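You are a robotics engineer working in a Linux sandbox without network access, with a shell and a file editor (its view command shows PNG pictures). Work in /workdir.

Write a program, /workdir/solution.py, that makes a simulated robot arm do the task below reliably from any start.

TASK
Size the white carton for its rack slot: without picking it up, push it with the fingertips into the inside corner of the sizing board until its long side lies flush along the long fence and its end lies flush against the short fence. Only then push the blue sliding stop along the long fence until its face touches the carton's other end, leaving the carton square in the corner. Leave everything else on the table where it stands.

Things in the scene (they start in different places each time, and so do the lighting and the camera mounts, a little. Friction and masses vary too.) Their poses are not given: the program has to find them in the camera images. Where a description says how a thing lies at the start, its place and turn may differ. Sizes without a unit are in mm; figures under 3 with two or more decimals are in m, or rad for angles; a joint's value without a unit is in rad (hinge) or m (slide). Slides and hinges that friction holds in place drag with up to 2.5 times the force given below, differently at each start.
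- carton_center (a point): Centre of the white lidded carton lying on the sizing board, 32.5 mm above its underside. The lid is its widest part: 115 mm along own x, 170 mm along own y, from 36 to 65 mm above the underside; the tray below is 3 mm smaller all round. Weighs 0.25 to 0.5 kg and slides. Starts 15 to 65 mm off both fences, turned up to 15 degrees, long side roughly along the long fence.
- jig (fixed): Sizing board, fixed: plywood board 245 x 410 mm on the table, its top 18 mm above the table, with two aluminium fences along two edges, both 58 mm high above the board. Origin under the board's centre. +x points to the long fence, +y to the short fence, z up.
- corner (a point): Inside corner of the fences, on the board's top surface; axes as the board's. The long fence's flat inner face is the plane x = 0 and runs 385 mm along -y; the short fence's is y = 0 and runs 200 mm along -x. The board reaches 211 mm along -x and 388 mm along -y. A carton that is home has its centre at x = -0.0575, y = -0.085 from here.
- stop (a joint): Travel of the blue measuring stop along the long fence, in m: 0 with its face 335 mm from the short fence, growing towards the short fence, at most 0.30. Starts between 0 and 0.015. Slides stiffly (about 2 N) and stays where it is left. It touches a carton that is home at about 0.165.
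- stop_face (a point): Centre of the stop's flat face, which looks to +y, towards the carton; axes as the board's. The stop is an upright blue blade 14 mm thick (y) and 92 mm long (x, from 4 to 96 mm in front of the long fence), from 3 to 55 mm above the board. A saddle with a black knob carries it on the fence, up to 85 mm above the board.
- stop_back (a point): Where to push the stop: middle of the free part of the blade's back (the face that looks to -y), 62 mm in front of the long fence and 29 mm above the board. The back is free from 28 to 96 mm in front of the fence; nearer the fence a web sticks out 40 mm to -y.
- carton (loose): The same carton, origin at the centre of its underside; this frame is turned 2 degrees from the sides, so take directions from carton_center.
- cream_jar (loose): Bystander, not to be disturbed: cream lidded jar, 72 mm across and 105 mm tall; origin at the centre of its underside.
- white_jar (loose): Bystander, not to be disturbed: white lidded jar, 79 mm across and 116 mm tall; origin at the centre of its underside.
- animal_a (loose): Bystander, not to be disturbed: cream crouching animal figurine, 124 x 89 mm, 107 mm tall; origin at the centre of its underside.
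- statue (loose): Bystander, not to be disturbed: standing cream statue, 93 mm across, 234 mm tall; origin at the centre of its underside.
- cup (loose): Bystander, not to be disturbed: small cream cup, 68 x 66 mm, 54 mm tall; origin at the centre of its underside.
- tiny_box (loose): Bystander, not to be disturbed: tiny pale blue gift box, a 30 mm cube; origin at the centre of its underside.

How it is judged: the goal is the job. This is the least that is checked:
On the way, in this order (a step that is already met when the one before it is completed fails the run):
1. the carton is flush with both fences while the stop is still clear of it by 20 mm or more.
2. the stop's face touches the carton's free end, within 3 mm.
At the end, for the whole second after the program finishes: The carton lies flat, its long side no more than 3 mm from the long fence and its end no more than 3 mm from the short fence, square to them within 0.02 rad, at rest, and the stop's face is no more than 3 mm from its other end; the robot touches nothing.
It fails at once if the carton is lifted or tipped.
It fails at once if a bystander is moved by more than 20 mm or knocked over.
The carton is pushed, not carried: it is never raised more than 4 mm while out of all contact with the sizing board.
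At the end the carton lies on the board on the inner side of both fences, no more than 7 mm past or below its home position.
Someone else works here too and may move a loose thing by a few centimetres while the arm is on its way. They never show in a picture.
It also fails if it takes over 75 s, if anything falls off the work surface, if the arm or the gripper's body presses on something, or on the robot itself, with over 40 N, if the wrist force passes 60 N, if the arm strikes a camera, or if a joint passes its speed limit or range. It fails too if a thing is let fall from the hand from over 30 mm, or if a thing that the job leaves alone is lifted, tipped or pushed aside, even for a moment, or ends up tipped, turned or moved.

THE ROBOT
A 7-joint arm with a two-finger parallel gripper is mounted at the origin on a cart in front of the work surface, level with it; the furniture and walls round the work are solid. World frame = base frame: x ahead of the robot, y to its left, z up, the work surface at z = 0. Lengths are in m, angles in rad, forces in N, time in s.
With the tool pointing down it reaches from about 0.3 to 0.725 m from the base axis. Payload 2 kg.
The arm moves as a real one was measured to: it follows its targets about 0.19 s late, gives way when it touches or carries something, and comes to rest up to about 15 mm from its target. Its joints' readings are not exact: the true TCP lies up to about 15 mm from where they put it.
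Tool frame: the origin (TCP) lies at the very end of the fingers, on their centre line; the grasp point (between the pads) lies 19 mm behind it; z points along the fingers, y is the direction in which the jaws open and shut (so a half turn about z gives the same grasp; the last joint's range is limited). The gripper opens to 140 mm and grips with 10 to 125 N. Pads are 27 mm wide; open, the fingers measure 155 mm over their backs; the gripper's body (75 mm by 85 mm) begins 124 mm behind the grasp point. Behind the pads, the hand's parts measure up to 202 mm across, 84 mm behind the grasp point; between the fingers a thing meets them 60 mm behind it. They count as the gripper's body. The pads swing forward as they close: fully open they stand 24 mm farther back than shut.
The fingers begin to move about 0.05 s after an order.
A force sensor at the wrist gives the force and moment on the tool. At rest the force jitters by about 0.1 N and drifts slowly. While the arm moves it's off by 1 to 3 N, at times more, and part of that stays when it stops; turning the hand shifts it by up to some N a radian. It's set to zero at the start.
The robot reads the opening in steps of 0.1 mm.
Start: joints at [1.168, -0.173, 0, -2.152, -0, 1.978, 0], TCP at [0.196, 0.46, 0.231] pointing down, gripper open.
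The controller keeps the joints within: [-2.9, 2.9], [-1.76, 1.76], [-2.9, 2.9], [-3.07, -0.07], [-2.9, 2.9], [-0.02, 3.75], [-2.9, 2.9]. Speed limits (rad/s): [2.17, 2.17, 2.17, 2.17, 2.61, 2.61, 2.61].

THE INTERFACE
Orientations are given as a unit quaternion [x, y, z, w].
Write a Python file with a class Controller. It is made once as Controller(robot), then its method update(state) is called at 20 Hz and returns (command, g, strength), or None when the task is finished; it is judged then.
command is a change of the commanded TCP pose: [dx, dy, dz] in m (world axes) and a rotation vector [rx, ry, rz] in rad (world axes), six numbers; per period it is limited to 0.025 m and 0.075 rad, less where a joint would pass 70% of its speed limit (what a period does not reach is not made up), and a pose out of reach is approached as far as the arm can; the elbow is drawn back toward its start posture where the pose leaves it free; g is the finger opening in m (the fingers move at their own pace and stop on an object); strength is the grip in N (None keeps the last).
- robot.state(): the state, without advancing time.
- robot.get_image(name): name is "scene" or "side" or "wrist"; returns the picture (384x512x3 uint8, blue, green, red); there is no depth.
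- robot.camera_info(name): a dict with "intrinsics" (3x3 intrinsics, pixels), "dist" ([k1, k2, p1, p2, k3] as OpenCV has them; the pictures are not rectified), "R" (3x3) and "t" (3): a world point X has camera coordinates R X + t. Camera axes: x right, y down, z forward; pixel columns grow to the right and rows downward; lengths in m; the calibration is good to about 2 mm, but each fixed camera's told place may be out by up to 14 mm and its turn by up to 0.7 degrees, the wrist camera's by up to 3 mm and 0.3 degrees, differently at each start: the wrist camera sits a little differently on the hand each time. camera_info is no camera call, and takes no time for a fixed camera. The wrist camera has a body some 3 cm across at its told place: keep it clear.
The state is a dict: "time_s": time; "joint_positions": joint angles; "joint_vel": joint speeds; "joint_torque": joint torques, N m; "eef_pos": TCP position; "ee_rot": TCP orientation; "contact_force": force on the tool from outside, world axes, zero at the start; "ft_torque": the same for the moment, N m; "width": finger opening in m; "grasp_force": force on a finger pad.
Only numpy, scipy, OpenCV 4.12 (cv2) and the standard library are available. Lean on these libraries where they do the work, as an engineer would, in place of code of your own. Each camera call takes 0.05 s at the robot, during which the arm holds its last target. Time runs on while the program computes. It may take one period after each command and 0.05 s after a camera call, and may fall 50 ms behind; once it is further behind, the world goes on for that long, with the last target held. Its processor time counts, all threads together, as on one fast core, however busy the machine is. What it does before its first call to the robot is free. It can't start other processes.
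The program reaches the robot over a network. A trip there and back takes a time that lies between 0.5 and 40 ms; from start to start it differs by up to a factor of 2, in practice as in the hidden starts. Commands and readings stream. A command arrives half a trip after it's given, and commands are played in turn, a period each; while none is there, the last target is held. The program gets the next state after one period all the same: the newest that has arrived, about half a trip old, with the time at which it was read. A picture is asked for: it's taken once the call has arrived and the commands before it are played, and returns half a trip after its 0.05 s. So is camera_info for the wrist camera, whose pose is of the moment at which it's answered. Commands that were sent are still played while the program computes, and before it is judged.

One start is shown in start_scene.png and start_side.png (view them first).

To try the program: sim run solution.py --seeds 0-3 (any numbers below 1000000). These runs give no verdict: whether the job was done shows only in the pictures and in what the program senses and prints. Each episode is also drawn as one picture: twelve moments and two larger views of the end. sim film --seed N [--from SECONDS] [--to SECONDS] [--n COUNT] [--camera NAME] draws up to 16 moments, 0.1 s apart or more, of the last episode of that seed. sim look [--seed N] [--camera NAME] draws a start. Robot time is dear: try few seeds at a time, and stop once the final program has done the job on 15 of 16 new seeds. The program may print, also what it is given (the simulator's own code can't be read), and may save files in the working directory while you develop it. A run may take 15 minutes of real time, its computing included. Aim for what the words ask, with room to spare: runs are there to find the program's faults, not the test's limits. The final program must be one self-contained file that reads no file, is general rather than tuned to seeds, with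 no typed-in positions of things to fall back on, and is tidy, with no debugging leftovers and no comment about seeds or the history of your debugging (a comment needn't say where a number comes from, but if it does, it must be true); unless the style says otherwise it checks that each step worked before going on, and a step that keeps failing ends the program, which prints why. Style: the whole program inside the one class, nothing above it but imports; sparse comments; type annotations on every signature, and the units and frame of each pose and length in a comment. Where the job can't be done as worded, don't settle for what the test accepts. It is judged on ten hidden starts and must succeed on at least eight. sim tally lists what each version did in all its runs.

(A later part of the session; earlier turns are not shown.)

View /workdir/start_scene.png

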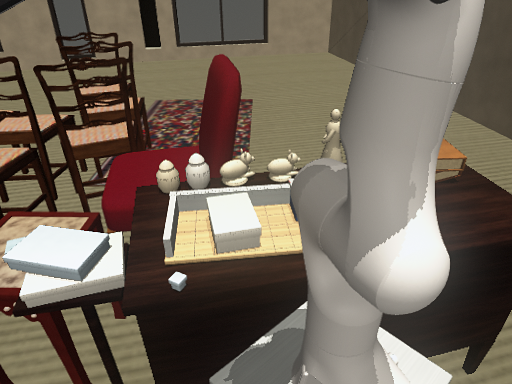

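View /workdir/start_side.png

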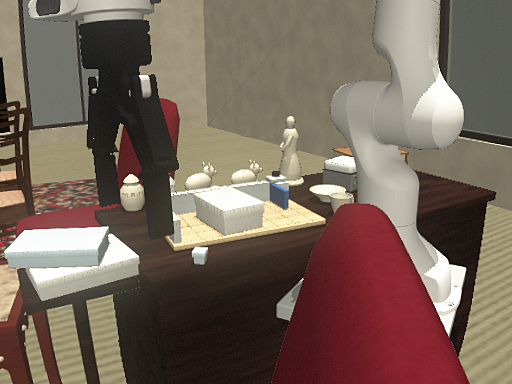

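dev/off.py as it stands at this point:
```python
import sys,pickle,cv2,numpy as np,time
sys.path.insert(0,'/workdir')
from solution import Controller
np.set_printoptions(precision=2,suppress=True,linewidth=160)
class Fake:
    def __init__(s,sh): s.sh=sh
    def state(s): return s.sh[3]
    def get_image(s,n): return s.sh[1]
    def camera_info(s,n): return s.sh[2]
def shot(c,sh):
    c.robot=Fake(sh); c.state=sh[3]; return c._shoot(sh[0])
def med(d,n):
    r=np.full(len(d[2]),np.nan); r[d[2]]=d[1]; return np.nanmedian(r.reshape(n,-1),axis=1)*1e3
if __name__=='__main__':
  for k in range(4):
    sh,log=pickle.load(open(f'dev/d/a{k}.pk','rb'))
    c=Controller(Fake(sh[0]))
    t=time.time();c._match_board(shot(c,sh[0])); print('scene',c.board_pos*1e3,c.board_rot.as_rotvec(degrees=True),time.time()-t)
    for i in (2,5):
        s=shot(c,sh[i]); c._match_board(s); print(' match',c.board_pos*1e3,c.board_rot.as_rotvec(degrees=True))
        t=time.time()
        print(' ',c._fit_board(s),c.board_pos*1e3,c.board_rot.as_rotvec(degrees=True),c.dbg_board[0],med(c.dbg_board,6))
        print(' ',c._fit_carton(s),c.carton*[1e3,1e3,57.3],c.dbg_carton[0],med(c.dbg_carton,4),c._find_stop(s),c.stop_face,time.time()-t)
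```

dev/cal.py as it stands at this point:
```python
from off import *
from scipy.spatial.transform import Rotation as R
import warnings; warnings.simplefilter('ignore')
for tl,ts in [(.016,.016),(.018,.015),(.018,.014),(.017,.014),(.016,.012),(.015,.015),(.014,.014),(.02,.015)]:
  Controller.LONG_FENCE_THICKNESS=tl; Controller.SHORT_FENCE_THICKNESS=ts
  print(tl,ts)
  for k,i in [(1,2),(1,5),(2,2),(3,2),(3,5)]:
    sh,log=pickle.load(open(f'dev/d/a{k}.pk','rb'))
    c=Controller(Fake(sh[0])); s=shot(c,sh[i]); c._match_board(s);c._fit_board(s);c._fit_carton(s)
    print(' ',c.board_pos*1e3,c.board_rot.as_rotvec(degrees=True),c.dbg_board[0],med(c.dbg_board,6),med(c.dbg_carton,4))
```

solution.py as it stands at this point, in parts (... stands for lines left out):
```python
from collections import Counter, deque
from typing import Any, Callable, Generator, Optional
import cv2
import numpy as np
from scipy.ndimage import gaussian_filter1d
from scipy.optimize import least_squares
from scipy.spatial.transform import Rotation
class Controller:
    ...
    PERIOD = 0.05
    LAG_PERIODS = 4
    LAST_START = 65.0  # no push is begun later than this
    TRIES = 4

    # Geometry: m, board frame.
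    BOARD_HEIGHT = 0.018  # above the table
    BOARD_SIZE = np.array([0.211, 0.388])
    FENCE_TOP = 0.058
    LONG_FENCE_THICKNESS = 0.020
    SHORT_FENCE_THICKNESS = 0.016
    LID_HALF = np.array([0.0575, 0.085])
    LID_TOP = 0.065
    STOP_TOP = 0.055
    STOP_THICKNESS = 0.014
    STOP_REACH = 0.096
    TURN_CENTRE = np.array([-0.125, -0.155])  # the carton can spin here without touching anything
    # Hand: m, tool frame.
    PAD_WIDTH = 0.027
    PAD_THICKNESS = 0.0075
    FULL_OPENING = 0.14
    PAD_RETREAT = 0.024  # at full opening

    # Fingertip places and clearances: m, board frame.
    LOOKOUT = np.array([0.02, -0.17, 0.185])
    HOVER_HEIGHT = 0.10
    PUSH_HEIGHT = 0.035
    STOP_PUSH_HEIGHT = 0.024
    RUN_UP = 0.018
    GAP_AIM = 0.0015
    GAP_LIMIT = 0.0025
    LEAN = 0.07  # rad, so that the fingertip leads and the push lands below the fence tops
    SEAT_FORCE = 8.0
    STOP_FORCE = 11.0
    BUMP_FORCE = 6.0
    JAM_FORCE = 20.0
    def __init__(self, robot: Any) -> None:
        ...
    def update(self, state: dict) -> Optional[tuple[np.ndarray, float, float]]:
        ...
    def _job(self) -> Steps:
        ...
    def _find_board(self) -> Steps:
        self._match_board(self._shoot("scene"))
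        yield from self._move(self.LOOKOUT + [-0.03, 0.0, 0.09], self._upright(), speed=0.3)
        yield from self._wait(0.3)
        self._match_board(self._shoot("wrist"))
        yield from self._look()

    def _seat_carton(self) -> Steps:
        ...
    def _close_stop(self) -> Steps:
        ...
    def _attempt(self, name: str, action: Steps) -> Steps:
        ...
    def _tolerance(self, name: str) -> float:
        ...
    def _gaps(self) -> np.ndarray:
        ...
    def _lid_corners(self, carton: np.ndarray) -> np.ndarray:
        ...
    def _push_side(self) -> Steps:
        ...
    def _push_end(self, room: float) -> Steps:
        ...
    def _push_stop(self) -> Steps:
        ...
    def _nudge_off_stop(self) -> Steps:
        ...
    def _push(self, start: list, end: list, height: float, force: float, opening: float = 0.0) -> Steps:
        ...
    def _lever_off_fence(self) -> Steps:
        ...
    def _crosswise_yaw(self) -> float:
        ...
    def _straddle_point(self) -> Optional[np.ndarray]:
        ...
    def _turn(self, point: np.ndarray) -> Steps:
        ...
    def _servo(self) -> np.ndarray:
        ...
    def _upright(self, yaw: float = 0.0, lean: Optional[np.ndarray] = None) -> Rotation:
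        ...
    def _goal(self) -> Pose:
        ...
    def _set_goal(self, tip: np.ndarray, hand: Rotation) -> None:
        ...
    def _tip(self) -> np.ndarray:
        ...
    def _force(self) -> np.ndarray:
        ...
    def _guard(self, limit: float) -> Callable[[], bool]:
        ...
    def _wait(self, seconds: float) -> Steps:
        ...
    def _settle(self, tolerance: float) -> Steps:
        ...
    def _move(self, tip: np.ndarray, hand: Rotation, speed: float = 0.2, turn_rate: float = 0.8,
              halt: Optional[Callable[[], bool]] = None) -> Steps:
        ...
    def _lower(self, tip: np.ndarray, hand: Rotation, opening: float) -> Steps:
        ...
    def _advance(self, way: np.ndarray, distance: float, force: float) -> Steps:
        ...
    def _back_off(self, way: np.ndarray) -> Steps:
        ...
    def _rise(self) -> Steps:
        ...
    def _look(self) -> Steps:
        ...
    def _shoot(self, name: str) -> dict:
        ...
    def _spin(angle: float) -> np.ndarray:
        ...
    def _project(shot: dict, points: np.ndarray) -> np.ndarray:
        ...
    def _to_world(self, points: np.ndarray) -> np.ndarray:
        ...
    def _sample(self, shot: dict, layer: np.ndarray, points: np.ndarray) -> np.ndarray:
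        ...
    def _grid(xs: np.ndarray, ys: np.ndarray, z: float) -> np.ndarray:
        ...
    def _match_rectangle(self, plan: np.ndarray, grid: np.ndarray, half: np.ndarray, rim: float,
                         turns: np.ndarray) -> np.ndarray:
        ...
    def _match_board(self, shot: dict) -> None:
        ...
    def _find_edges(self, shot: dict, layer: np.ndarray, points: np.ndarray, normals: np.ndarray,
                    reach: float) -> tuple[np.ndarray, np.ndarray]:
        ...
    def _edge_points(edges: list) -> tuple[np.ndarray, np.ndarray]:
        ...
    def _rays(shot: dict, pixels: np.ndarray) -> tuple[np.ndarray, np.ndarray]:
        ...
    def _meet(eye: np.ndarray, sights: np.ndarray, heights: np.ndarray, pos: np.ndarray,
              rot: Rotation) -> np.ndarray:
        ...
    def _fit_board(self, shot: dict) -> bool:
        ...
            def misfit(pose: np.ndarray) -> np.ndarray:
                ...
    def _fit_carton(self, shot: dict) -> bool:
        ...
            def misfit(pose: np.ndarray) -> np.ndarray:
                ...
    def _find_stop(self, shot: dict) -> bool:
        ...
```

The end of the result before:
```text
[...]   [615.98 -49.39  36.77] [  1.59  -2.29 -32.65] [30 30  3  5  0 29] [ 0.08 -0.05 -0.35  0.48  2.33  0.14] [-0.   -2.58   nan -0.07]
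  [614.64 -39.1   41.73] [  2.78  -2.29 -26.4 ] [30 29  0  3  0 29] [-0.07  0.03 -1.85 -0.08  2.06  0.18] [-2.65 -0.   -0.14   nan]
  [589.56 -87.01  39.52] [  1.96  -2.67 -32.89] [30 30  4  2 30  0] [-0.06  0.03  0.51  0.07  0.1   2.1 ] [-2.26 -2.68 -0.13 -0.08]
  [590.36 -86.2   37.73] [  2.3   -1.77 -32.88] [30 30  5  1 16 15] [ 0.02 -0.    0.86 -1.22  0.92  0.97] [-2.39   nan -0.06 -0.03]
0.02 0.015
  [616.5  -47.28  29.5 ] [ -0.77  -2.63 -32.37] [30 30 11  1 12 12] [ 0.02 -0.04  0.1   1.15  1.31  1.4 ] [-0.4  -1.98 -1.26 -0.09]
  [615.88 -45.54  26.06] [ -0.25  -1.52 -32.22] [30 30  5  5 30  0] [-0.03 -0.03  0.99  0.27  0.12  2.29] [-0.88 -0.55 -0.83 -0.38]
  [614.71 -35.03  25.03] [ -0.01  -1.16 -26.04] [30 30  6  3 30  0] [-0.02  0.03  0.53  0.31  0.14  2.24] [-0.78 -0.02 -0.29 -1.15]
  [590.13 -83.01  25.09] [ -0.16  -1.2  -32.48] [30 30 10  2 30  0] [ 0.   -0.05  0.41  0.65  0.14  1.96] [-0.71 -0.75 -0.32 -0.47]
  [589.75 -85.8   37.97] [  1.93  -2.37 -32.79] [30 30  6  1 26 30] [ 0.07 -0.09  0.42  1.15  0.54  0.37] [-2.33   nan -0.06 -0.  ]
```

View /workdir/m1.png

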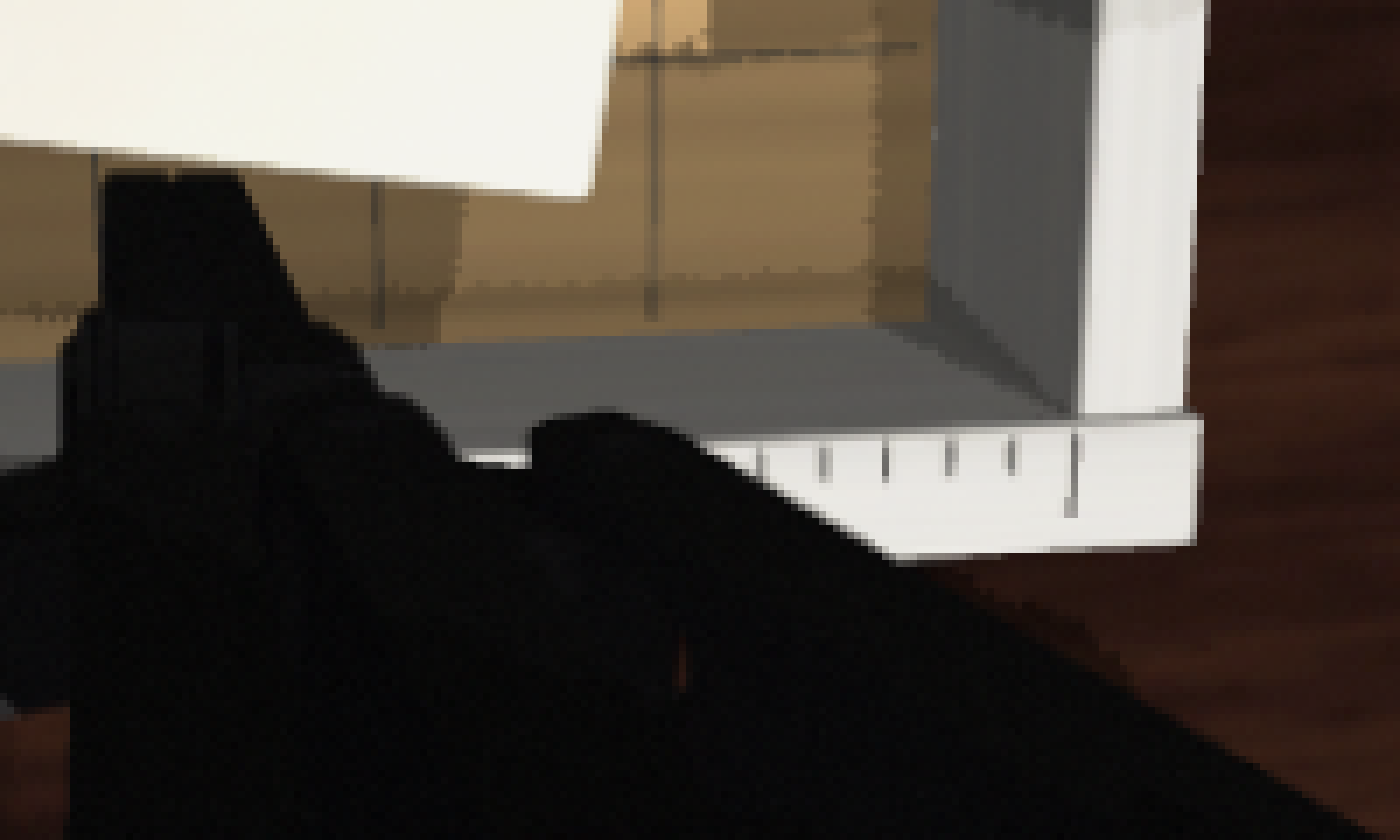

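```bash
cd /workdir; cat > dev/cal.py <<'E'
from off import *
from scipy.spatial.transform import Rotation as R
from scipy.optimize import least_squares
import warnings; warnings.simplefilter('ignore')
Controller.LONG_FENCE_THICKNESS=.021; Controller.SHORT_FENCE_THICKNESS=.017
def cal(c,s):
    (depth, length), top = c.BOARD_SIZE, c.FENCE_TOP
    far,left=.021,.017
    P,N=c._edge_points([((-depth, -length), (-depth, 0.0), 0.0), ((-0.11, -length), (-depth, -length), 0.0),
            ((0.0, -0.32), (0.0, 0.0), top), ((far, 0.0), (far, -0.32), top),
            ((0.0, 0.0), (-0.2, 0.0), top), ((-0.2, left), (0.0, left), top),
            ((0,0),(0,-.32),0),((-.2,0),(0,0),0),((-.2,0),(-.2,.016),top)])
    px,v=c._find_edges(s,s['image'][...,1],P,N,.004); e,si=c._rays(s,px)
    def f(p): return ((c._meet(e,si,P[:,2],p[:3],R.from_rotvec(p[3:6]))-P)*N).sum(1)
    use=v&np.repeat([1,1,1,0,1,0,0,0,0],30).astype(bool)
    r=least_squares(lambda p:np.r_[f(p)[use],.01*p[3:5]],np.r_[c.board_pos,c.board_rot.as_rotvec()],loss='cauchy',f_scale=.0004)
    c.board_pos=r.x[:3];c.board_rot=R.from_rotvec(r.x[3:])
    res=f(r.x);res[~v]=np.nan
    c._fit_carton(s)
    print(c.board_pos*1e3,c.board_rot.as_rotvec(degrees=True),np.nanmedian(res.reshape(-1,30),axis=1)*1e3,med(c.dbg_carton,4))
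if __name__=='__main__':
 for k in range(4):
  for i in (2,5):
    sh,log=pickle.load(open(f'dev/d/a{k}.pk','rb'))
    c=Controller(Fake(sh[0])); s=shot(c,sh[i]); c._match_board(s); s['free']=1-cv2.dilate(cv2.morphologyEx((s['image'].max(2)<22).astype(np.uint8),cv2.MORPH_OPEN,np.ones((5,5))),np.ones((3,3))).astype(np.float32); c._fit_board(s); cal(c,s)
E
python3 dev/cal.py
```

```text
[ 683.36 -117.78   21.36] [ -0.58  -1.11 -37.  ] [ 0.01  0.   -0.08  1.1   0.05  1.09 -0.03  0.81  0.48] [-0.41 -0.15 -0.56 -0.23]
[ 682.97 -114.63   21.13] [ -0.7   -1.24 -36.75] [ 0.02 -0.01 -0.07  1.3  -0.01  0.99  0.16  0.91  0.19] [-1.62  0.06  0.05   nan]
[616.77 -47.32  24.07] [ -0.75  -1.35 -32.39] [-0.02  0.03 -0.04  0.56  0.04  0.72  0.05  2.84  0.32] [-0.33 -0.36 -0.3  -0.42]
[616.24 -44.36  22.98] [ -0.84  -1.18 -32.12] [-0.01 -0.02 -0.01  0.62  0.02  0.71  0.04   nan  0.45] [-0.22  0.05 -0.23  0.01]
[614.99 -34.38  22.14] [ -0.49  -0.8  -25.98] [ 0.08 -0.03 -0.05  0.03  0.06  0.48  0.19  0.55  0.62] [-0.45 -0.35 -0.42 -0.33]
[614.44 -31.94  21.85] [ -0.57  -0.87 -25.75] [ 0.02 -0.04 -0.05  0.35 -0.    0.48  0.42  0.59  0.51] [-0.72 -0.1  -0.24 -0.44]
[590.27 -82.54  22.54] [ -0.5   -0.91 -32.44] [ 0.06 -0.07 -0.03  0.13  0.02  0.23   nan   nan  0.05] [-0.38 -0.37 -0.4  -0.41]
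[590.18 -79.93  22.07] [ -0.68  -1.02 -32.19] [ 0.03 -0.01 -0.1   0.2   0.02  0.05   nan  0.16  0.16] [-0.44 -0.4  -0.29 -0.4 ]
```

```bash
cd /workdir; sed -i 's/LONG_FENCE_THICKNESS = 0.020/LONG_FENCE_THICKNESS = 0.0215/; s/SHORT_FENCE_THICKNESS = 0.016/SHORT_FENCE_THICKNESS = 0.0175/; s/np.array(\[0.02, -0.17, 0.185\])/np.array([0.0, -0.17, 0.21])/; s/self.LOOKOUT + \[-0.03, 0.0, 0.09\]/self.LOOKOUT + [0.0, 0.0, 0.06]/' solution.py
cat > dev/tail.py <<'E'


import pickle as _pk
_Base = Controller
class Controller(_Base):
    def __init__(s, robot):
        super().__init__(robot); s.log=[]; s.shots=[]
        np.set_printoptions(precision=1,suppress=True,linewidth=170)
    def _shoot(s,n):
        sh=super()._shoot(n); s.shots.append((n,sh['image'],{k:sh[k] for k in ('R','t','intrinsics','dist')},s.state)); return sh
    def _look(s):
        yield from super()._look()
        print('   look t=%.1f n=%d'%(s.state['time_s'],len(s.shots)),'board',s.board_pos*1e3,s.board_rot.as_rotvec(degrees=True),'carton',s.carton*[1e3,1e3,57.3],'gaps',s._gaps()*1e3)
    def _back_off(s,way):
        print('   seat tip',s._tip()*1e3,'goal',s._goal()[0]*1e3,'F',s._force())
        yield from super()._back_off(way)
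    def update(s,st):
        r=super().update(st)
        s.log.append(np.r_[st['time_s'],s._goal()[0]*1e3,s._tip()*1e3,s.board_rot.inv().apply(st['contact_force']),s.board_rot.inv().apply(s.trim[:3])*1e3,np.degrees((s.board_rot.inv()*Rotation.from_quat(st['ee_rot'])*s._goal()[1].inv()).as_rotvec())])
        if r is None: _pk.dump((s.shots,np.array(s.log)),open('/workdir/dev/d/last.pk','wb'))
        return r
E
cat > dev/go.sh <<'E'
cd /workdir; cat solution.py dev/tail.py > dev/logged.py
for s in "$@"; do rm -f dev/d/last.pk; sim run dev/logged.py --seeds $s | grep -v '^1 run'; cp dev/d/last.pk dev/d/r$s.pk; done
E
cat > dev/plot.py <<'E'
import sys,pickle,numpy as np,cv2
sh,L=pickle.load(open(f'/workdir/dev/d/r{sys.argv[1]}.pk','rb'))
np.set_printoptions(precision=1,suppress=True,linewidth=190)
a,b,k=float(sys.argv[2]),float(sys.argv[3]),int(sys.argv[4])
for r in L[(L[:,0]>=a)&(L[:,0]<=b)][::k]: print('%.2f'%r[0],'goal',r[1:4],'tip',r[4:7],'F',r[7:10],'trim',r[10:13],'rot',r[13:16])
E
bash dev/go.sh 1
```

```text
seed 1: ran (39.81 s, 0.53 s of it while the program computed)
  peaks (forces smoothed over 0.04 s; joint_speed as a share of its limit): {'wrist_N': 14.8, 'joint_speed': 0.54}
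  printed:
       look t=4.8 n=3 board [611.2 -90.1  19.7] [ -0.9  -1.  -23. ] carton [-127.4 -155.7   -7.7] gaps [81.8 79.2 79.3]
    4.8 s: pushing the long side
       seat tip [-130.1 -155.    30. ] goal [-121.2 -155.7   30.6] F [-12.   -0.7   6.3]
       look t=15.3 n=4 board [611.4 -89.6  20.2] [ -0.9  -1.2 -23. ] carton [ -57.8 -145.8   -0.1] gaps [ 0.5 60.9 95.6]
    15.3 s: pushing the end
       seat tip [ -62.9 -171.7   35.1] goal [ -62.8 -159.1   35. ] F [-3.4 -9.6 -1.9]
       look t=25.6 n=5 board [611.5 -88.7  18.9] [ -1.1  -1.  -23. ] carton [-58.6 -85.8   0. ] gaps [  1.1   0.8 156.7]
    25.6 s: pushing the stop
       seat tip [ -67.5 -186.9   24.8] goal [ -65.  -173.1   24. ] F [ -5.8 -12.2   5.9]
       look t=38.3 n=6 board [611.6 -88.9  19.9] [ -0.8  -1.  -23. ] carton [-58.6 -85.3  -0.1] gaps [1.2 0.4 0.6]
    Done: gaps to long fence, short fence, stop (mm): [1.2 0.4 0.6]
seed 1 drawn, picture: /workdir/pics/film_6_1.png
```

View /workdir/pics/film_6_1.png

```bash
cd /workdir; python3 dev/plot.py 1 4.5 40 4
```

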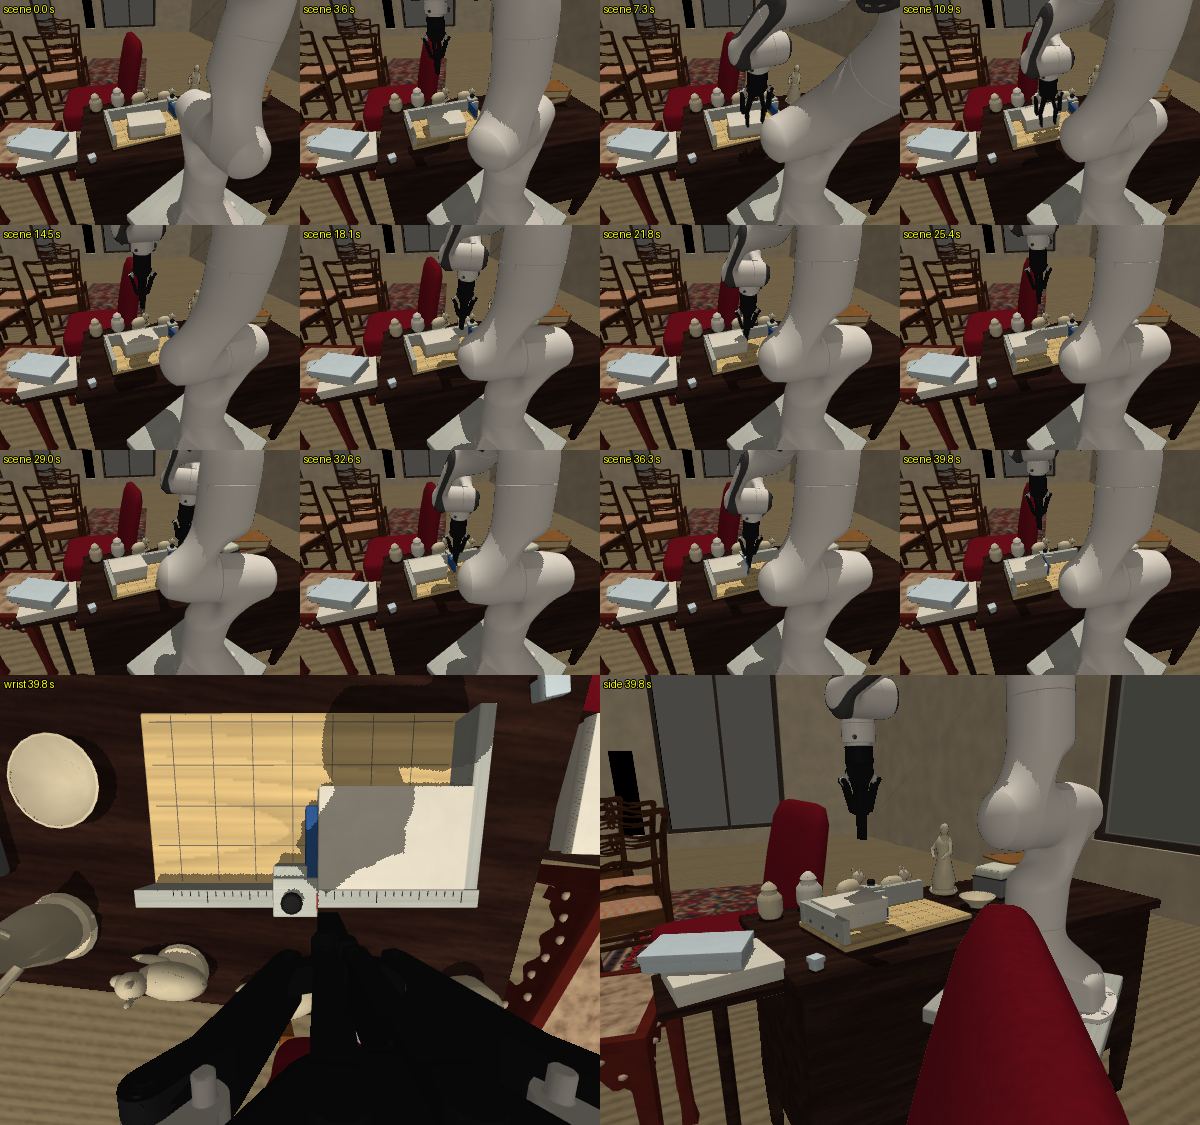

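```text
4.53 goal [   0. -170.  210.] tip [   7.3 -168.8  209.1] F [-3.  -0.5  0. ] trim [5.4 2.9 6. ] rot [0.1 0.1 0. ]
4.72 goal [   0. -170.  210.] tip [   7.6 -168.1  212.5] F [-3.3 -0.9  0.2] trim [2.4 2.3 5.4] rot [ 0.5 -0.2  0. ]
5.11 goal [  -1.9 -172.6  202.1] tip [   9.8 -169.6  208.1] F [-3.4 -0.9  0.1] trim [0.4 1.  4.4] rot [1.  0.2 0.1]
5.31 goal [ -35.  -170.1  186.4] tip [   6.5 -169.1  205.1] F [-3.  -1.1  0.7] trim [0.1 0.7 4.2] rot [1.1 0.8 0.3]
5.51 goal [ -83.5 -166.5  163.5] tip [ -13.  -169.6  191.4] F [-2.3 -1.   0.6] trim [0.1 0.7 4.2] rot [1.  1.6 1. ]
5.71 goal [-137.1 -162.5  138.2] tip [ -53.  -167.8  170.5] F [-3.5 -1.6 -1.7] trim [0.1 0.7 4.2] rot [0.9 2.3 1.1]
5.91 goal [-185.5 -158.9  115.3] tip [-106.6 -163.   146.3] F [-4.9 -0.3 -0.8] trim [0.1 0.7 4.2] rot [1.  2.7 1.2]
6.11 goal [-218.6 -156.4   99.7] tip [-162.1 -157.5  122.3] F [-4.7  0.4 -0.1] trim [0.1 0.7 4.2] rot [1.1 2.6 1.3]
6.31 goal [-227.3 -155.7   95.6] tip [-206.3 -153.   104. ] F [-4.4 -0.8 -1.2] trim [-2.6  0.   3.3] rot [1.2 1.9 1.3]
6.51 goal [-227.3 -155.7   95.6] tip [-228.6 -151.3   96.3] F [-4.  -1.1 -0.5] trim [-4.2 -1.7  2.4] rot [1.2 0.9 1.2]
6.71 goal [-227.3 -155.7   95.6] tip [-233.8 -152.2   95.9] F [-4.2 -1.6  0.5] trim [-2.1 -3.2  2.3] rot [ 0.8 -0.2  0.7]
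6.91 goal [-227.3 -155.7   95.6] tip [-233.1 -153.7   96.6] F [-4.  -0.9 -0.2] trim [ 0.5 -4.3  2. ] rot [ 0.5 -0.7  0.3]
7.11 goal [-227.3 -155.7   95.6] tip [-232.1 -154.7   97. ] F [-3.8 -0.5  0.1] trim [ 2.5 -4.8  1.5] rot [ 0.2 -0.8  0.1]
7.31 goal [-227.3 -155.7   95.6] tip [-232.  -155.2   96.9] F [-3.8 -1.   0.1] trim [ 4.4 -5.1  0.9] rot [ 0.1 -0.8 -0. ]
7.51 goal [-227.3 -155.7   95.6] tip [-231.9 -155.7   95.6] F [-4.  -1.1  0.2] trim [ 6.3 -5.2  0.7] rot [ 0.  -0.7 -0. ]
7.71 goal [-227.3 -155.7   91.4] tip [-230.  -156.4   95.2] F [-3.6 -0.8  0.1] trim [ 7.8 -5.1  0.8] rot [-0.1 -0.5 -0.1]
7.91 goal [-227.3 -155.7   80.9] tip [-228.1 -156.9   93.4] F [-3.7 -1.   0.6] trim [ 8.4 -4.7  0.5] rot [-0.3 -0.3 -0.1]
8.11 goal [-227.3 -155.7   66.8] tip [-225.9 -157.3   86.7] F [-3.9 -0.6  0.5] trim [ 8.2 -4.1 -1.2] rot [-0.3 -0.2 -0.1]
8.31 goal [-227.3 -155.7   52. ] tip [-223.  -157.4   74.7] F [-4.4 -0.6  0.7] trim [ 6.9 -3.5 -4.2] rot [-0.3 -0.1 -0.1]
8.51 goal [-227.3 -155.7   39.4] tip [-223.4 -157.1   57.1] F [-3.5 -0.8 -0.2] trim [ 5.2 -2.9 -6.8] rot [-0.3  0.1 -0.2]
8.71 goal [-227.3 -155.7   31.7] tip [-225.3 -156.6   40. ] F [-3.6 -1.  -0.5] trim [ 4.1 -2.4 -7.7] rot [-0.3  0.3 -0.1]
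8.91 goal [-227.3 -155.7   30.6] tip [-226.7 -156.3   28.2] F [-4.3 -1.3 -0.8] trim [ 3.7 -2.2 -6.9] rot [-0.2  0.3 -0.1]
9.11 goal [-225.8 -155.7   30.6] tip [-226.9 -156.2   24.4] F [-3.6 -1.  -0.2] trim [ 3.6 -2.  -4.7] rot [-0.2  0.4 -0.1]
9.31 goal [-216.8 -155.7   30.6] tip [-226.3 -156.2   24.6] F [-3.7 -0.7 -0. ] trim [ 3.5 -1.8 -2.3] rot [-0.2  0.3 -0.1]
9.51 goal [-204.8 -155.7   30.6] tip [-223.3 -156.1   26.1] F [-4.3 -0.9 -0.4] trim [ 5.2 -1.7 -0.2] rot [-0.2 -0.1 -0.1]
9.71 goal [-192.8 -155.7   30.6] tip [-211.7 -156.7   31.4] F [-3.9 -0.5  0.7] trim [ 8.1 -1.4  0.3] rot [-0.3 -0.8 -0.2]
9.91 goal [-180.8 -155.7   30.6] tip [-198.8 -157.8   32.7] F [-7.4 -1.9  2.3] trim [10.5 -0.7 -0.6] rot [-0.4 -0.9 -0.3]
10.11 goal [-168.8 -155.7   30.6] tip [-185.4 -158.5   32.3] F [-6.6 -1.8  2.6] trim [12.6  0.3 -1.3] rot [-0.3 -0.8 -0.7]
10.31 goal [-156.8 -155.7   30.6] tip [-172.2 -158.6   32. ] F [-5.6 -1.3  1.8] trim [14.1  1.5 -1.9] rot [-0.2 -0.3 -0.4]
10.51 goal [-146.7 -155.7   30.6] tip [-158.7 -158.    31.7] F [-6.4 -1.7  2.6] trim [15.1  2.5 -2.3] rot [-0.1 -0.1 -0.2]
10.71 goal [-140.9 -155.7   30.6] tip [-146.6 -156.9   31.4] F [-7.9 -1.8  5.2] trim [15.4  3.1 -2.7] rot [-0.1  0.1 -0. ]
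10.91 goal [-137.4 -155.7   30.6] tip [-138.6 -155.9   31.1] F [-7.9 -1.3  4.9] trim [14.8  3.3 -2.9] rot [-0.1  0.3  0.1]
11.11 goal [-135.  -155.7   30.6] tip [-134.6 -155.2   30.3] F [-8.2 -1.6  4.7] trim [13.7  3.2 -2.9] rot [-0.1  0.3  0.1]
11.31 goal [-132.6 -155.7   30.6] tip [-133.2 -155.    29.9] F [-8.4 -1.4  4.7] trim [12.8  2.9 -2.7] rot [-0.   0.3  0.1]
11.51 goal [-130.2 -155.7   30.6] tip [-132.3 -154.9   29.9] F [-7.7 -1.4  3.8] trim [12.5  2.6 -2.4] rot [-0.   0.3  0.1]
11.71 goal [-127.8 -155.7   30.6] tip [-130.9 -154.9   29.9] F [-7.7 -1.4  3.4] trim [12.6  2.2 -2.2] rot [0.  0.3 0.1]
11.91 goal [-125.4 -155.7   30.6] tip [-130.3 -154.9   29.9] F [-9.8 -1.   5.2] trim [13.3  1.9 -1.9] rot [0.  0.3 0.1]
12.11 goal [-123.  -155.7   30.6] tip [-130.2 -154.9   29.9] F [-10.9  -1.    5.4] trim [14.9  1.5 -1.6] rot [0.  0.4 0.1]
12.31 goal [-121.8 -155.7   30.6] tip [-130.1 -155.    30. ] F [-12.3  -0.8   6.4] trim [17.4  1.2 -1.4] rot [0.  0.6 0.1]
12.51 goal [-132.6 -155.7   30.6] tip [-130.1 -155.    30.1] F [-13.4  -0.8   7.5] trim [20.7  0.9 -1.1] rot [0.  0.9 0.1]
12.71 goal [-143.5 -155.7   30.6] tip [-130.2 -155.    30. ] F [-12.2  -0.7   8.3] trim [21.6  0.6 -0.9] rot [0.  0.9 0.1]
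12.91 goal [-144.1 -155.7   30.6] tip [-130.5 -155.    29.4] F [-7.4 -0.3  4.4] trim [17.7  0.3 -0.6] rot [0.  0.7 0.1]
13.11 goal [-144.1 -155.7   41.3] tip [-130.5 -155.2   27.4] F [-5.3 -0.1  1.6] trim [12.3  0.1  0.4] rot [0.  0.1 0.1]
13.31 goal [-144.1 -155.7   74.9] tip [-130.4 -156.1   29.6] F [-4.6 -0.1 -2.4] trim [10.9  0.   0.7] rot [ 0.1 -0.5 -0.1]
13.51 goal [-144.1 -155.7  104.9] tip [-131.  -156.4   50.3] F [-4.3 -1.  -1.3] trim [10.9  0.   0.7] rot [ 0.1 -1.  -0.1]
13.71 goal [-139.2 -156.2  113.4] tip [-129.4 -156.4   87.7] F [-3.9 -1.1  0.1] trim [6.7 0.2 6.9] rot [ 0.2 -1.9 -0.1]
13.91 goal [-106.8 -159.4  135.9] tip [-131.2 -156.5  112. ] F [-4.3 -0.9 -0.2] trim [5.2 0.3 8.2] rot [ 0.1 -3.  -0.1]
14.11 goal [ -60.1 -164.1  168.3] tip [-118.2 -158.7  134.9] F [-4.6 -0.9 -0.4] trim [5.2 0.3 8.2] rot [ 0.  -3.8 -0.3]
14.31 goal [ -18.2 -168.2  197.4] tip [ -80.8 -163.9  170.5] F [-4.1 -1.3  0.3] trim [5.2 0.3 8.2] rot [-0.3 -4.4 -0.4]
14.51 goal [  -0. -170.  210.] tip [ -36.7 -169.1  202.3] F [-4.1 -0.1 -0.3] trim [5.2 0.3 8.2] rot [-0.5 -3.9 -0.5]
14.71 goal [  -0. -170.  210.] tip [  -5.8 -172.2  216.3] F [-2.9 -0.6  1. ] trim [9.8 1.  5.9] rot [-0.5 -2.7 -0.5]
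14.91 goal [  -0. -170.  210.] tip [   4.  -172.4  213.8] F [-3.2 -0.9  0.5] trim [9.3 1.9 3.8] rot [-0.5 -1.2 -0.4]
15.11 goal [  -0. -170.  210.] tip [   6.5 -171.7  209.9] F [-3.3 -1.3  0.1] trim [6.9 2.7 3.3] rot [-0.3 -0.1 -0.2]
15.49 goal [  -2.6 -174.   204.9] tip [   5.8 -171.2  208.5] F [-3.4 -0.9  0.1] trim [4.4 3.3 3.7] rot [-0.3  0.4 -0. ]
15.69 goal [ -21.2 -197.6  174.9] tip [   5.3 -172.2  207.9] F [-3.2  0.   0.5] trim [3.9 3.3 3.8] rot [-1.3  0.6  0.1]
15.89 goal [ -46.2 -229.2  134.7] tip [  -6.  -186.9  188.2] F [-2.7  0.3  0.5] trim [3.9 3.3 3.8] rot [-1.9  1.7  0.3]
16.09 goal [ -64.8 -252.7  104.7] tip [ -27.9 -220.9  146.5] F [-4.1 -2.7 -1.1] trim [3.9 3.3 3.8] rot [-1.5  2.3  0.2]
16.29 goal [ -67.8 -256.4  100. ] tip [ -53.2 -251.6  108.8] F [-3.9 -1.4 -0.8] trim [1.3 2.9 2.7] rot [-0.2  2.7  0.1]
16.49 goal [ -67.8 -256.4  100. ] tip [ -64.7 -260.6   94.8] F [-3.9 -1.8 -0.9] trim [-0.9  4.1  3.6] rot [0.3 2.3 0.1]
16.69 goal [ -67.8 -256.4  100. ] tip [ -66.8 -258.1   97. ] F [-3.1 -1.1 -0. ] trim [-1.6  5.2  5.4] rot [0.4 1.2 0.2]
16.89 goal [ -67.8 -256.4  100. ] tip [ -68.4 -255.5  101.1] F [-3.3 -0.8 -0. ] trim [-1.6  5.2  5.5] rot [0.3 0.2 0.3]
17.09 goal [ -67.8 -256.4  100. ] tip [ -69.5 -253.9  102.4] F [-3.6 -1.  -0.1] trim [-1.   4.4  4.6] rot [ 0.2 -0.2  0.4]
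17.29 goal [ -67.8 -256.4  100. ] tip [ -69.8 -254.   101.7] F [-3.5 -1.1 -0.2] trim [-0.2  3.4  3.9] rot [ 0.2 -0.3  0.4]
17.49 goal [ -67.8 -256.4   99.7] tip [ -70.  -254.7  101.6] F [-3.3 -1.  -0.2] trim [0.6 2.6 3.2] rot [ 0.2 -0.3  0.3]
17.69 goal [ -67.8 -256.4   93.7] tip [ -70.  -255.1  101.6] F [-3.6 -0.8 -0.2] trim [1.5 2.1 2.6] rot [ 0.2 -0.3  0.2]
17.89 goal [ -67.8 -256.4   82. ] tip [ -69.9 -255.3  100.2] F [-3.4 -0.5  0.6] trim [2.4 1.6 0.7] rot [ 0.1 -0.4  0.2]
18.09 goal [ -67.8 -256.4   67.5] tip [ -69.9 -255.7   90.7] F [-2.8 -1.   0.4] trim [ 3.3  1.3 -2.6] rot [ 0.  -0.4  0.2]
18.29 goal [ -67.8 -256.4   53. ] tip [ -69.7 -256.4   73.4] F [-3.5 -0.7 -0.3] trim [ 4.1  1.2 -5.5] rot [-0.1 -0.2  0.1]
18.49 goal [ -67.8 -256.4   41.3] tip [ -69.1 -256.5   54.5] F [-4.3 -0.9  0.5] trim [ 4.7  1.2 -6.7] rot [-0.2  0.1 -0.1]
18.69 goal [ -67.8 -256.4   35.3] tip [ -68.2 -256.4   39.2] F [-3.1 -1.3  0. ] trim [ 5.   1.3 -6.4] rot [-0.1  0.2 -0.4]
18.89 goal [ -67.8 -256.4   35. ] tip [ -67.4 -256.4   30.6] F [-3.7 -1.3  0.2] trim [ 5.   1.3 -4.9] rot [-0.1  0.2 -0.5]
19.09 goal [ -67.6 -253.4   35. ] tip [ -67.  -256.6   29.3] F [-3.5 -1.2 -0.1] trim [ 4.8  1.3 -2.7] rot [-0.   0.2 -0.3]
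19.29 goal [ -67.1 -242.9   35. ] tip [ -66.6 -255.4   29.4] F [-3.4 -1.3 -0.4] trim [ 4.4  1.8 -0.4] rot [-0.   0.1 -0.2]
19.49 goal [ -66.5 -230.9   35. ] tip [ -65.2 -247.9   29.5] F [-3.7 -1.4 -0.1] trim [3.8 3.4 1.8] rot [0.1 0.1 0.6]
19.69 goal [ -65.9 -218.9   35. ] tip [ -62.9 -236.3   30.9] F [-3.8 -1.8  0.2] trim [2.6 5.5 3.7] rot [ 0.3 -0.1  1.2]
19.89 goal [ -65.3 -206.9   35. ] tip [ -62.6 -225.1   32.5] F [-3.8 -3.  -0.4] trim [1.2 7.9 4.9] rot [ 0.4 -0.1  0.8]
20.09 goal [ -64.7 -196.5   35. ] tip [ -62.9 -210.3   34. ] F [-4.2 -2.6 -1.6] trim [0.1 9.8 5.5] rot [ 0.5 -0.1  0.3]
20.29 goal [ -64.4 -190.3   35. ] tip [ -63.8 -193.8   34.2] F [-3.5 -1.9 -1.5] trim [-0.5  9.7  5.8] rot [ 0.6 -0.1  0. ]
20.49 goal [ -64.2 -186.7   35. ] tip [ -64.7 -184.    34.3] F [-3.5 -2.1 -1.7] trim [-0.5  7.5  6.1] rot [ 0.6  0.  -0.2]
20.69 goal [ -64.1 -184.2   35. ] tip [ -65.  -181.3   34.5] F [-3.5 -2.6 -1.4] trim [-0.3  5.1  6.4] rot [ 0.6  0.  -0.3]
20.89 goal [ -64.  -181.8   35. ] tip [ -65.  -181.2   34.6] F [-3.6 -2.8 -1.5] trim [0.  3.6 6.6] rot [ 0.3  0.1 -0.3]
21.09 goal [ -63.9 -179.4   35. ] tip [ -64.9 -181.    34.6] F [-3.5 -2.8 -1.4] trim [0.4 3.  6.7] rot [ 0.1  0.  -0.2]
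21.29 goal [ -63.7 -177.    35. ] tip [ -64.6 -179.3   34.8] F [-3.4 -2.2 -1.6] trim [0.7 2.8 6.8] rot [ 0.   0.  -0.1]
21.49 goal [ -63.6 -174.6   35. ] tip [ -64.4 -176.9   34.8] F [-3.7 -2.6 -1.7] trim [1.  2.8 6.9] rot [-0.  0. -0.]
21.69 goal [ -63.5 -172.2   35. ] tip [ -64.1 -174.5   34.9] F [-3.6 -2.3 -1.1] trim [1.2 2.7 7. ] rot [-0.  0.  0.]
21.89 goal [ -63.4 -169.8   35. ] tip [ -63.7 -172.6   35. ] F [-3.4 -3.3 -1.7] trim [1.4 2.8 7. ] rot [-0.1 -0.   0. ]
22.09 goal [ -63.3 -167.4   35. ] tip [ -63.1 -172.3   35.1] F [-3.2 -3.7 -1.9] trim [1.3 3.4 6.9] rot [-0.2 -0.1 -0. ]
22.29 goal [ -63.1 -165.    35. ] tip [ -62.9 -172.1   35.2] F [-3.2 -5.1 -2. ] trim [1.2 5.  6.9] rot [-0.3 -0.1 -0. ]
22.49 goal [ -63.  -162.6   35. ] tip [ -62.9 -172.    35.2] F [-3.2 -6.8 -1.9] trim [1.  7.4 6.8] rot [-0.4 -0.1 -0. ]
22.69 goal [ -62.9 -160.2   35. ] tip [ -62.9 -171.8   35.1] F [-3.2 -8.7 -1.8] trim [ 1.  10.7  6.8] rot [-0.5 -0.1 -0.1]
22.89 goal [ -63.  -161.4   35. ] tip [ -62.9 -171.6   35.1] F [ -3.3 -10.5  -1.9] trim [ 0.9 14.9  6.7] rot [-0.7 -0.1 -0.1]
23.09 goal [ -63.6 -174.1   35. ] tip [ -62.9 -171.6   35.1] F [ -3.5 -10.4  -1.8] trim [ 0.9 19.6  6.6] rot [-0.7 -0.1 -0.1]
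23.29 goal [ -64.1 -185.    35. ] tip [ -62.9 -172.1   35.1] F [-3.2 -5.8 -1.3] trim [ 0.7 20.8  6.6] rot [-0.7 -0.1 -0.1]
23.49 goal [ -64.2 -185.6   35. ] tip [ -62.8 -172.4   35.1] F [-3.8 -3.  -1.1] trim [ 0.3 17.1  6.6] rot [-0.6 -0.1 -0.4]
23.69 goal [ -64.2 -185.6   46.7] tip [ -62.8 -172.6   35.2] F [-3.9 -1.2 -0.4] trim [-0.3 11.8  6.5] rot [-0.2 -0.1 -0.6]
23.89 goal [ -64.2 -185.6   81.8] tip [ -61.7 -174.5   39.2] F [-3.4 -0.8 -1.1] trim [-0.4 10.5  6.5] rot [ 0.  -0.4 -0.5]
24.09 goal [ -64.2 -185.6  108.5] tip [ -61.8 -176.5   64.3] F [-4.2 -0.8 -0.6] trim [-0.4 10.5  6.5] rot [ 0.2 -0.5 -0.4]
24.29 goal [ -54.2 -183.2  125.6] tip [ -60.2 -175.7  101.3] F [-2.2 -0.6  1.5] trim [-1.8  6.7 11.4] rot [ 1.  -1.  -0.2]
24.49 goal [ -24.1 -175.9  172.4] tip [ -59.2 -174.8  124.6] F [-3.7 -0.5 -1.3] trim [-1.8  6.7 11.4] rot [ 3.  -1.1  0. ]
24.69 goal [  -1.3 -170.3  208. ] tip [ -40.9 -171.4  164.7] F [-3.9 -0.9 -1.5] trim [-1.8  6.7 11.4] rot [ 3.7 -1.2  0.6]
24.89 goal [   0. -170.  210.] tip [ -15.5 -161.4  212.4] F [-2.7 -0.1  1.2] trim [ 3.   4.5 11.3] rot [ 2.3 -1.8  0.9]
25.09 goal [   0. -170.  210.] tip [  -4.  -160.2  224.6] F [-3.1 -0.3  1.3] trim [5.9 0.3 6.2] rot [ 1.4 -1.4  0.7]
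25.29 goal [   0. -170.  210.] tip [   1.1 -164.7  215.8] F [-3.2 -0.7  0.5] trim [ 6.1 -2.5  2.3] rot [ 0.7 -0.2  0.4]
25.49 goal [   0. -170.  210.] tip [   3.7 -167.4  208.2] F [-3.2 -1.  -0.5] trim [ 5.  -3.9  2.1] rot [0.2 0.4 0.2]
25.87 goal [  -3.1 -180.2  205.8] tip [   4.  -171.4  207.9] F [-3.5 -0.6  0.1] trim [ 3.3 -4.4  3.2] rot [-0.2  0.4 -0. ]
26.07 goal [ -13.6 -211.9  187.8] tip [   3.7 -175.4  207.6] F [-2.   0.4  1.1] trim [ 2.9 -4.4  3.4] rot [-0.8  0.5 -0.4]
26.27 goal [ -28.6 -257.2  162.1] tip [  -4.3 -200.1  196.5] F [-2.   0.1  0.3] trim [ 2.9 -4.4  3.4] rot [-1.9  1.3 -1.3]
26.47 goal [ -44.5 -305.2  135. ] tip [ -18.  -249.9  171.5] F [-3.8  0.6 -1.3] trim [ 2.9 -4.4  3.4] rot [-2.9  1.8 -1.4]
26.67 goal [ -57.7 -345.1  112.4] tip [ -38.2 -302.4  145.2] F [-4.4 -1.  -0.7] trim [ 2.9 -4.4  3.4] rot [-3.   2.  -1.5]
26.87 goal [ -64.7 -366.   100.6] tip [ -56.5 -344.8  122.8] F [-4.6 -1.6  0.2] trim [ 2.9 -4.4  3.4] rot [-2.5  2.  -1.5]
27.07 goal [ -65. -367.  100.] tip [ -67.  -370.3  106.9] F [-4.5 -1.6 -0. ] trim [ 3.3 -3.5  0.2] rot [-1.8  2.  -1.4]
27.27 goal [ -65. -367.  100.] tip [ -67.3 -374.2  100.8] F [-3.7 -1.2 -0. ] trim [ 4.4 -0.6 -0.8] rot [-1.1  1.4 -0.9]
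27.47 goal [ -65. -367.  100.] tip [ -64.5 -370.5   99.1] F [-3.8 -1.  -0.4] trim [ 4.6  1.4 -0.7] rot [-0.5  0.8 -0.3]
27.67 goal [ -65. -367.  100.] tip [ -63.  -368.1   97.8] F [-3.4 -1.1  0.2] trim [ 4.   2.1 -0. ] rot [-0.2  0.4  0. ]
27.87 goal [ -65. -367.  100.] tip [ -62.7 -367.7   97. ] F [-3.8 -1.  -0.1] trim [3.1 2.4 1.1] rot [0.  0.2 0.1]
28.07 goal [ -65. -367.  100.] tip [ -62.7 -367.9   96.7] F [-3.5 -1.   0. ] trim [2.2 2.7 2.4] rot [0.1 0.1 0.1]
28.27 goal [ -65.  -367.    99.1] tip [ -63.1 -367.5   97.6] F [-3.4 -1.2 -0.1] trim [1.3 3.  3.5] rot [0.1 0.  0.1]
28.47 goal [ -65.  -367.    92.6] tip [ -63.6 -366.9   98.7] F [-3.2 -1.1  0.2] trim [0.7 3.  4.1] rot [ 0.2 -0.1  0.1]
28.67 goal [ -65.  -367.    81.4] tip [ -64.6 -366.4   96.1] F [-3.4 -1.2  0.1] trim [0.4 2.8 3.3] rot [ 0.1 -0.2  0.1]
28.87 goal [ -65.  -367.    67.5] tip [ -67.1 -365.4   88.9] F [-3.5 -1.1  0.8] trim [0.8 2.4 0.8] rot [ 0.1 -0.3  0. ]
29.07 goal [ -65.  -367.    52.9] tip [ -68.8 -364.9   76.3] F [-3.3 -0.9 -0.3] trim [ 2.1  1.5 -2.7] rot [-0.1 -0.3 -0. ]
29.27 goal [ -65.  -367.    39.5] tip [ -68.7 -365.5   58.3] F [-3.8 -1.3 -0.7] trim [ 3.7  0.9 -5.4] rot [-0.1 -0.1 -0. ]
29.47 goal [ -65.  -367.    29.3] tip [ -67.5 -366.2   40.4] F [-3.7 -0.7 -0.1] trim [ 4.9  0.4 -6.5] rot [-0.1  0.   0. ]
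29.67 goal [ -65.  -367.    24.2] tip [ -66.5 -366.7   26.6] F [-2.8 -0.6 -0.3] trim [ 5.6  0.2 -5.9] rot [-0.   0.1  0. ]
29.87 goal [ -65. -367.   24.] tip [ -65.9 -366.9   19.4] F [-3.4 -0.7  0.3] trim [ 6.   0.2 -4.2] rot [0.  0.1 0. ]
30.07 goal [ -65. -364.   24.] tip [ -65.5 -366.9   18.6] F [-3.5 -1.   0.3] trim [ 6.3  0.1 -2.1] rot [0.  0.1 0. ]
30.27 goal [ -65.  -353.5   24. ] tip [ -64.9 -365.5   18.6] F [-3.5 -1.2  0. ] trim [6.3 0.4 0.1] rot [0.1 0.  0.1]
30.47 goal [ -65.  -341.5   24. ] tip [ -62.2 -358.8   18.7] F [-3.  -1.3 -0.3] trim [5.7 1.9 2.2] rot [ 0.3 -0.1  0.7]
30.67 goal [ -65.  -329.5   24. ] tip [ -59.2 -347.8   20. ] F [-4.7 -4.9 -1.4] trim [3.8 4.4 4. ] rot [ 0.5 -0.2  1.2]
30.87 goal [ -65.  -317.5   24. ] tip [ -59.  -339.3   21.5] F [-3.7 -5.3 -0.4] trim [1.4 7.9 5.3] rot [ 0.4 -0.4  0.6]
31.07 goal [ -65.  -305.5   24. ] tip [ -59.  -324.8   22.3] F [-2.7 -4.6 -1.5] trim [-1.  11.3  6. ] rot [ 0.4 -0.6  0.1]
31.27 goal [ -65.  -293.5   24. ] tip [ -58.9 -306.9   22.7] F [-1.3 -3.7 -2.3] trim [-3.5 12.8  6.6] rot [ 0.4 -0.7 -0.2]
31.47 goal [ -65.  -281.5   24. ] tip [ -59.2 -291.7   23.4] F [-1.6 -3.9 -2.3] trim [-5.8 12.4  7. ] rot [ 0.3 -0.6 -0.2]
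31.67 goal [ -65.  -269.5   24. ] tip [ -60.6 -279.4   24.8] F [-0.7 -4.3 -2.8] trim [-7.8 11.6  6.9] rot [ 0.2 -0.5 -0.2]
31.87 goal [ -65.  -257.5   24. ] tip [ -61.9 -268.4   26. ] F [-0.5 -4.3 -1.3] trim [-9.2 11.   6.3] rot [ 0.1 -0.4 -0.2]
32.07 goal [ -65.  -245.5   24. ] tip [ -62.5 -257.2   26.5] F [-0.4 -4.2 -2. ] trim [-10.3  10.8   5.3] rot [-0.  -0.3 -0.1]
32.27 goal [ -65.  -233.5   24. ] tip [ -62.5 -245.5   26.7] F [-0.8 -4.5 -0.6] trim [-11.3  10.7   4.3] rot [-0.  -0.3 -0.1]
32.47 goal [ -65.  -221.5   24. ] tip [ -62.5 -233.6   26.8] F [-0.1 -4.4 -0.4] trim [-12.3  10.7   3.2] rot [-0.  -0.3 -0.1]
32.67 goal [ -65.  -210.9   24. ] tip [ -62.4 -221.5   27. ] F [ 0.2 -4.3  0.1] trim [-13.3  10.8   2. ] rot [-0.  -0.3 -0.1]
32.87 goal [ -65.  -204.5   24. ] tip [ -63.4 -210.    26.9] F [-0.3 -3.8  1.7] trim [-14.2  10.6   0.8] rot [-0.  -0.2 -0. ]
33.07 goal [ -65.  -200.8   24. ] tip [ -65.6 -202.    26.1] F [-1.  -4.   1.3] trim [-14.3   9.8  -0.1] rot [ 0.  0. -0.]
33.27 goal [ -65.  -198.3   24. ] tip [ -67.2 -197.9   25.3] F [-0.5 -3.7  1.9] trim [-13.6   8.7  -0.8] rot [0.  0.2 0. ]
33.47 goal [ -65.  -195.9   24. ] tip [ -67.8 -196.    24.9] F [-1.3 -3.8  1.9] trim [-12.6   7.6  -1.2] rot [0.1 0.3 0. ]
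33.67 goal [ -65.  -193.5   24. ] tip [ -67.9 -194.4   24.8] F [-1.9 -3.8  2.5] trim [-11.4   6.9  -1.5] rot [0.1 0.3 0. ]
33.87 goal [ -65.  -191.1   24. ] tip [ -67.9 -192.4   24.7] F [-2.3 -3.9  2.8] trim [-10.3   6.4  -1.8] rot [0.1 0.3 0. ]
34.07 goal [ -65.  -188.7   24. ] tip [ -67.8 -190.1   24.7] F [-2.4 -4.3  3.1] trim [-9.1  6.  -2.1] rot [0.1 0.3 0.1]
34.27 goal [ -65.  -186.3   24. ] tip [ -67.8 -187.8   24.8] F [-3.3 -4.1  3.6] trim [-8.   5.6 -2.4] rot [0.1 0.3 0.1]
34.47 goal [ -65.  -183.9   24. ] tip [ -67.8 -187.4   24.8] F [-3.5 -5.2  4. ] trim [-6.9  5.6 -2.7] rot [-0.   0.3  0. ]
34.67 goal [ -65.  -181.5   24. ] tip [ -67.7 -187.3   24.8] F [-4.1 -6.2  4.6] trim [-5.8  6.6 -3. ] rot [-0.2  0.3  0. ]
34.87 goal [ -65.  -179.1   24. ] tip [ -67.7 -187.2   24.8] F [-4.4 -7.5  4.6] trim [-4.7  8.6 -3.3] rot [-0.3  0.2 -0. ]
35.07 goal [ -65.  -176.7   24. ] tip [ -67.6 -187.1   24.8] F [-4.9 -9.2  5.3] trim [-3.7 11.4 -3.6] rot [-0.4  0.2 -0. ]
35.27 goal [ -65.  -174.3   24. ] tip [ -67.6 -187.    24.8] F [ -5.6 -11.2   5.6] trim [-2.6 15.2 -3.9] rot [-0.5  0.2 -0.1]
35.47 goal [ -65.  -175.2   24. ] tip [ -67.5 -186.9   24.8] F [ -6.2 -13.6   6.2] trim [-1.6 19.9 -4.2] rot [-0.7  0.2 -0.1]
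35.67 goal [ -65. -187.   24.] tip [ -67.5 -186.9   24.8] F [ -6.4 -13.4   6.5] trim [-0.6 25.1 -4.5] rot [-0.7  0.2 -0.1]
35.87 goal [ -65.  -198.9   24. ] tip [ -67.5 -187.3   24.8] F [-6.2 -9.3  6.7] trim [ 0.4 27.1 -4.8] rot [-0.7  0.2 -0.1]
36.07 goal [ -65.  -200.9   24. ] tip [ -67.5 -187.5   24.8] F [-6.1 -5.7  6.2] trim [ 1.4 24.1 -5.2] rot [-0.7  0.2 -0.3]
36.27 goal [ -65.  -200.9   28.8] tip [ -67.5 -187.6   24.8] F [-6.1 -4.2  4.4] trim [ 2.4 18.8 -5.5] rot [-0.2  0.1 -0.5]
36.47 goal [ -65.  -200.9   57.8] tip [ -67.4 -187.7   24.8] F [-4.8 -2.4  0.4] trim [ 2.9 16.1 -5.6] rot [ 0.1  0.1 -0.4]
36.67 goal [ -65.  -200.9   93. ] tip [ -63.8 -188.    32.2] F [-3.6 -1.7 -0.8] trim [ 2.9 16.1 -5.6] rot [ 0.2 -0.3 -0.3]
36.87 goal [ -65.  -200.9  110. ] tip [ -59.7 -188.5   63.8] F [-3.4 -1.2 -0.4] trim [ 2.4 14.9 -2.7] rot [ 0.4 -0.6 -0.2]
37.07 goal [ -50.3 -193.9  132.6] tip [ -58.3 -187.9   96.7] F [-4.1 -1.4  0.1] trim [ 0.4 11.1  4.1] rot [ 1.3 -1.1  0.1]
37.27 goal [ -21.4 -180.2  177. ] tip [ -55.2 -185.2  120.9] F [-5.  -1.8  0. ] trim [ 0.4 11.1  4.1] rot [ 3.3 -0.9  0.4]
37.47 goal [  -1.1 -170.5  208.3] tip [ -34.6 -173.1  163.3] F [-3.3 -0.7  0.6] trim [ 0.4 11.1  4.1] rot [ 3.6 -1.2  0.7]
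37.67 goal [  -0. -170.  210.] tip [ -11.9 -156.9  206.8] F [-3.   0.5  2.1] trim [4.1 7.5 5.6] rot [ 2.4 -1.8  0.9]
37.87 goal [  -0. -170.  210.] tip [  -2.4 -155.9  217.5] F [-3.3 -1.3  0.9] trim [6.1 1.5 3.2] rot [ 1.5 -1.3  0.7]
38.07 goal [  -0. -170.  210.] tip [   1.6 -161.9  211.7] F [-4.3 -0.7 -0.3] trim [ 5.9 -2.7  1.5] rot [ 0.8 -0.3  0.4]
38.27 goal [  -0. -170.  210.] tip [   3.6 -167.1  207.3] F [-2.9 -0.6 -0.1] trim [ 4.7 -4.6  2.1] rot [0.3 0.3 0.1]
```

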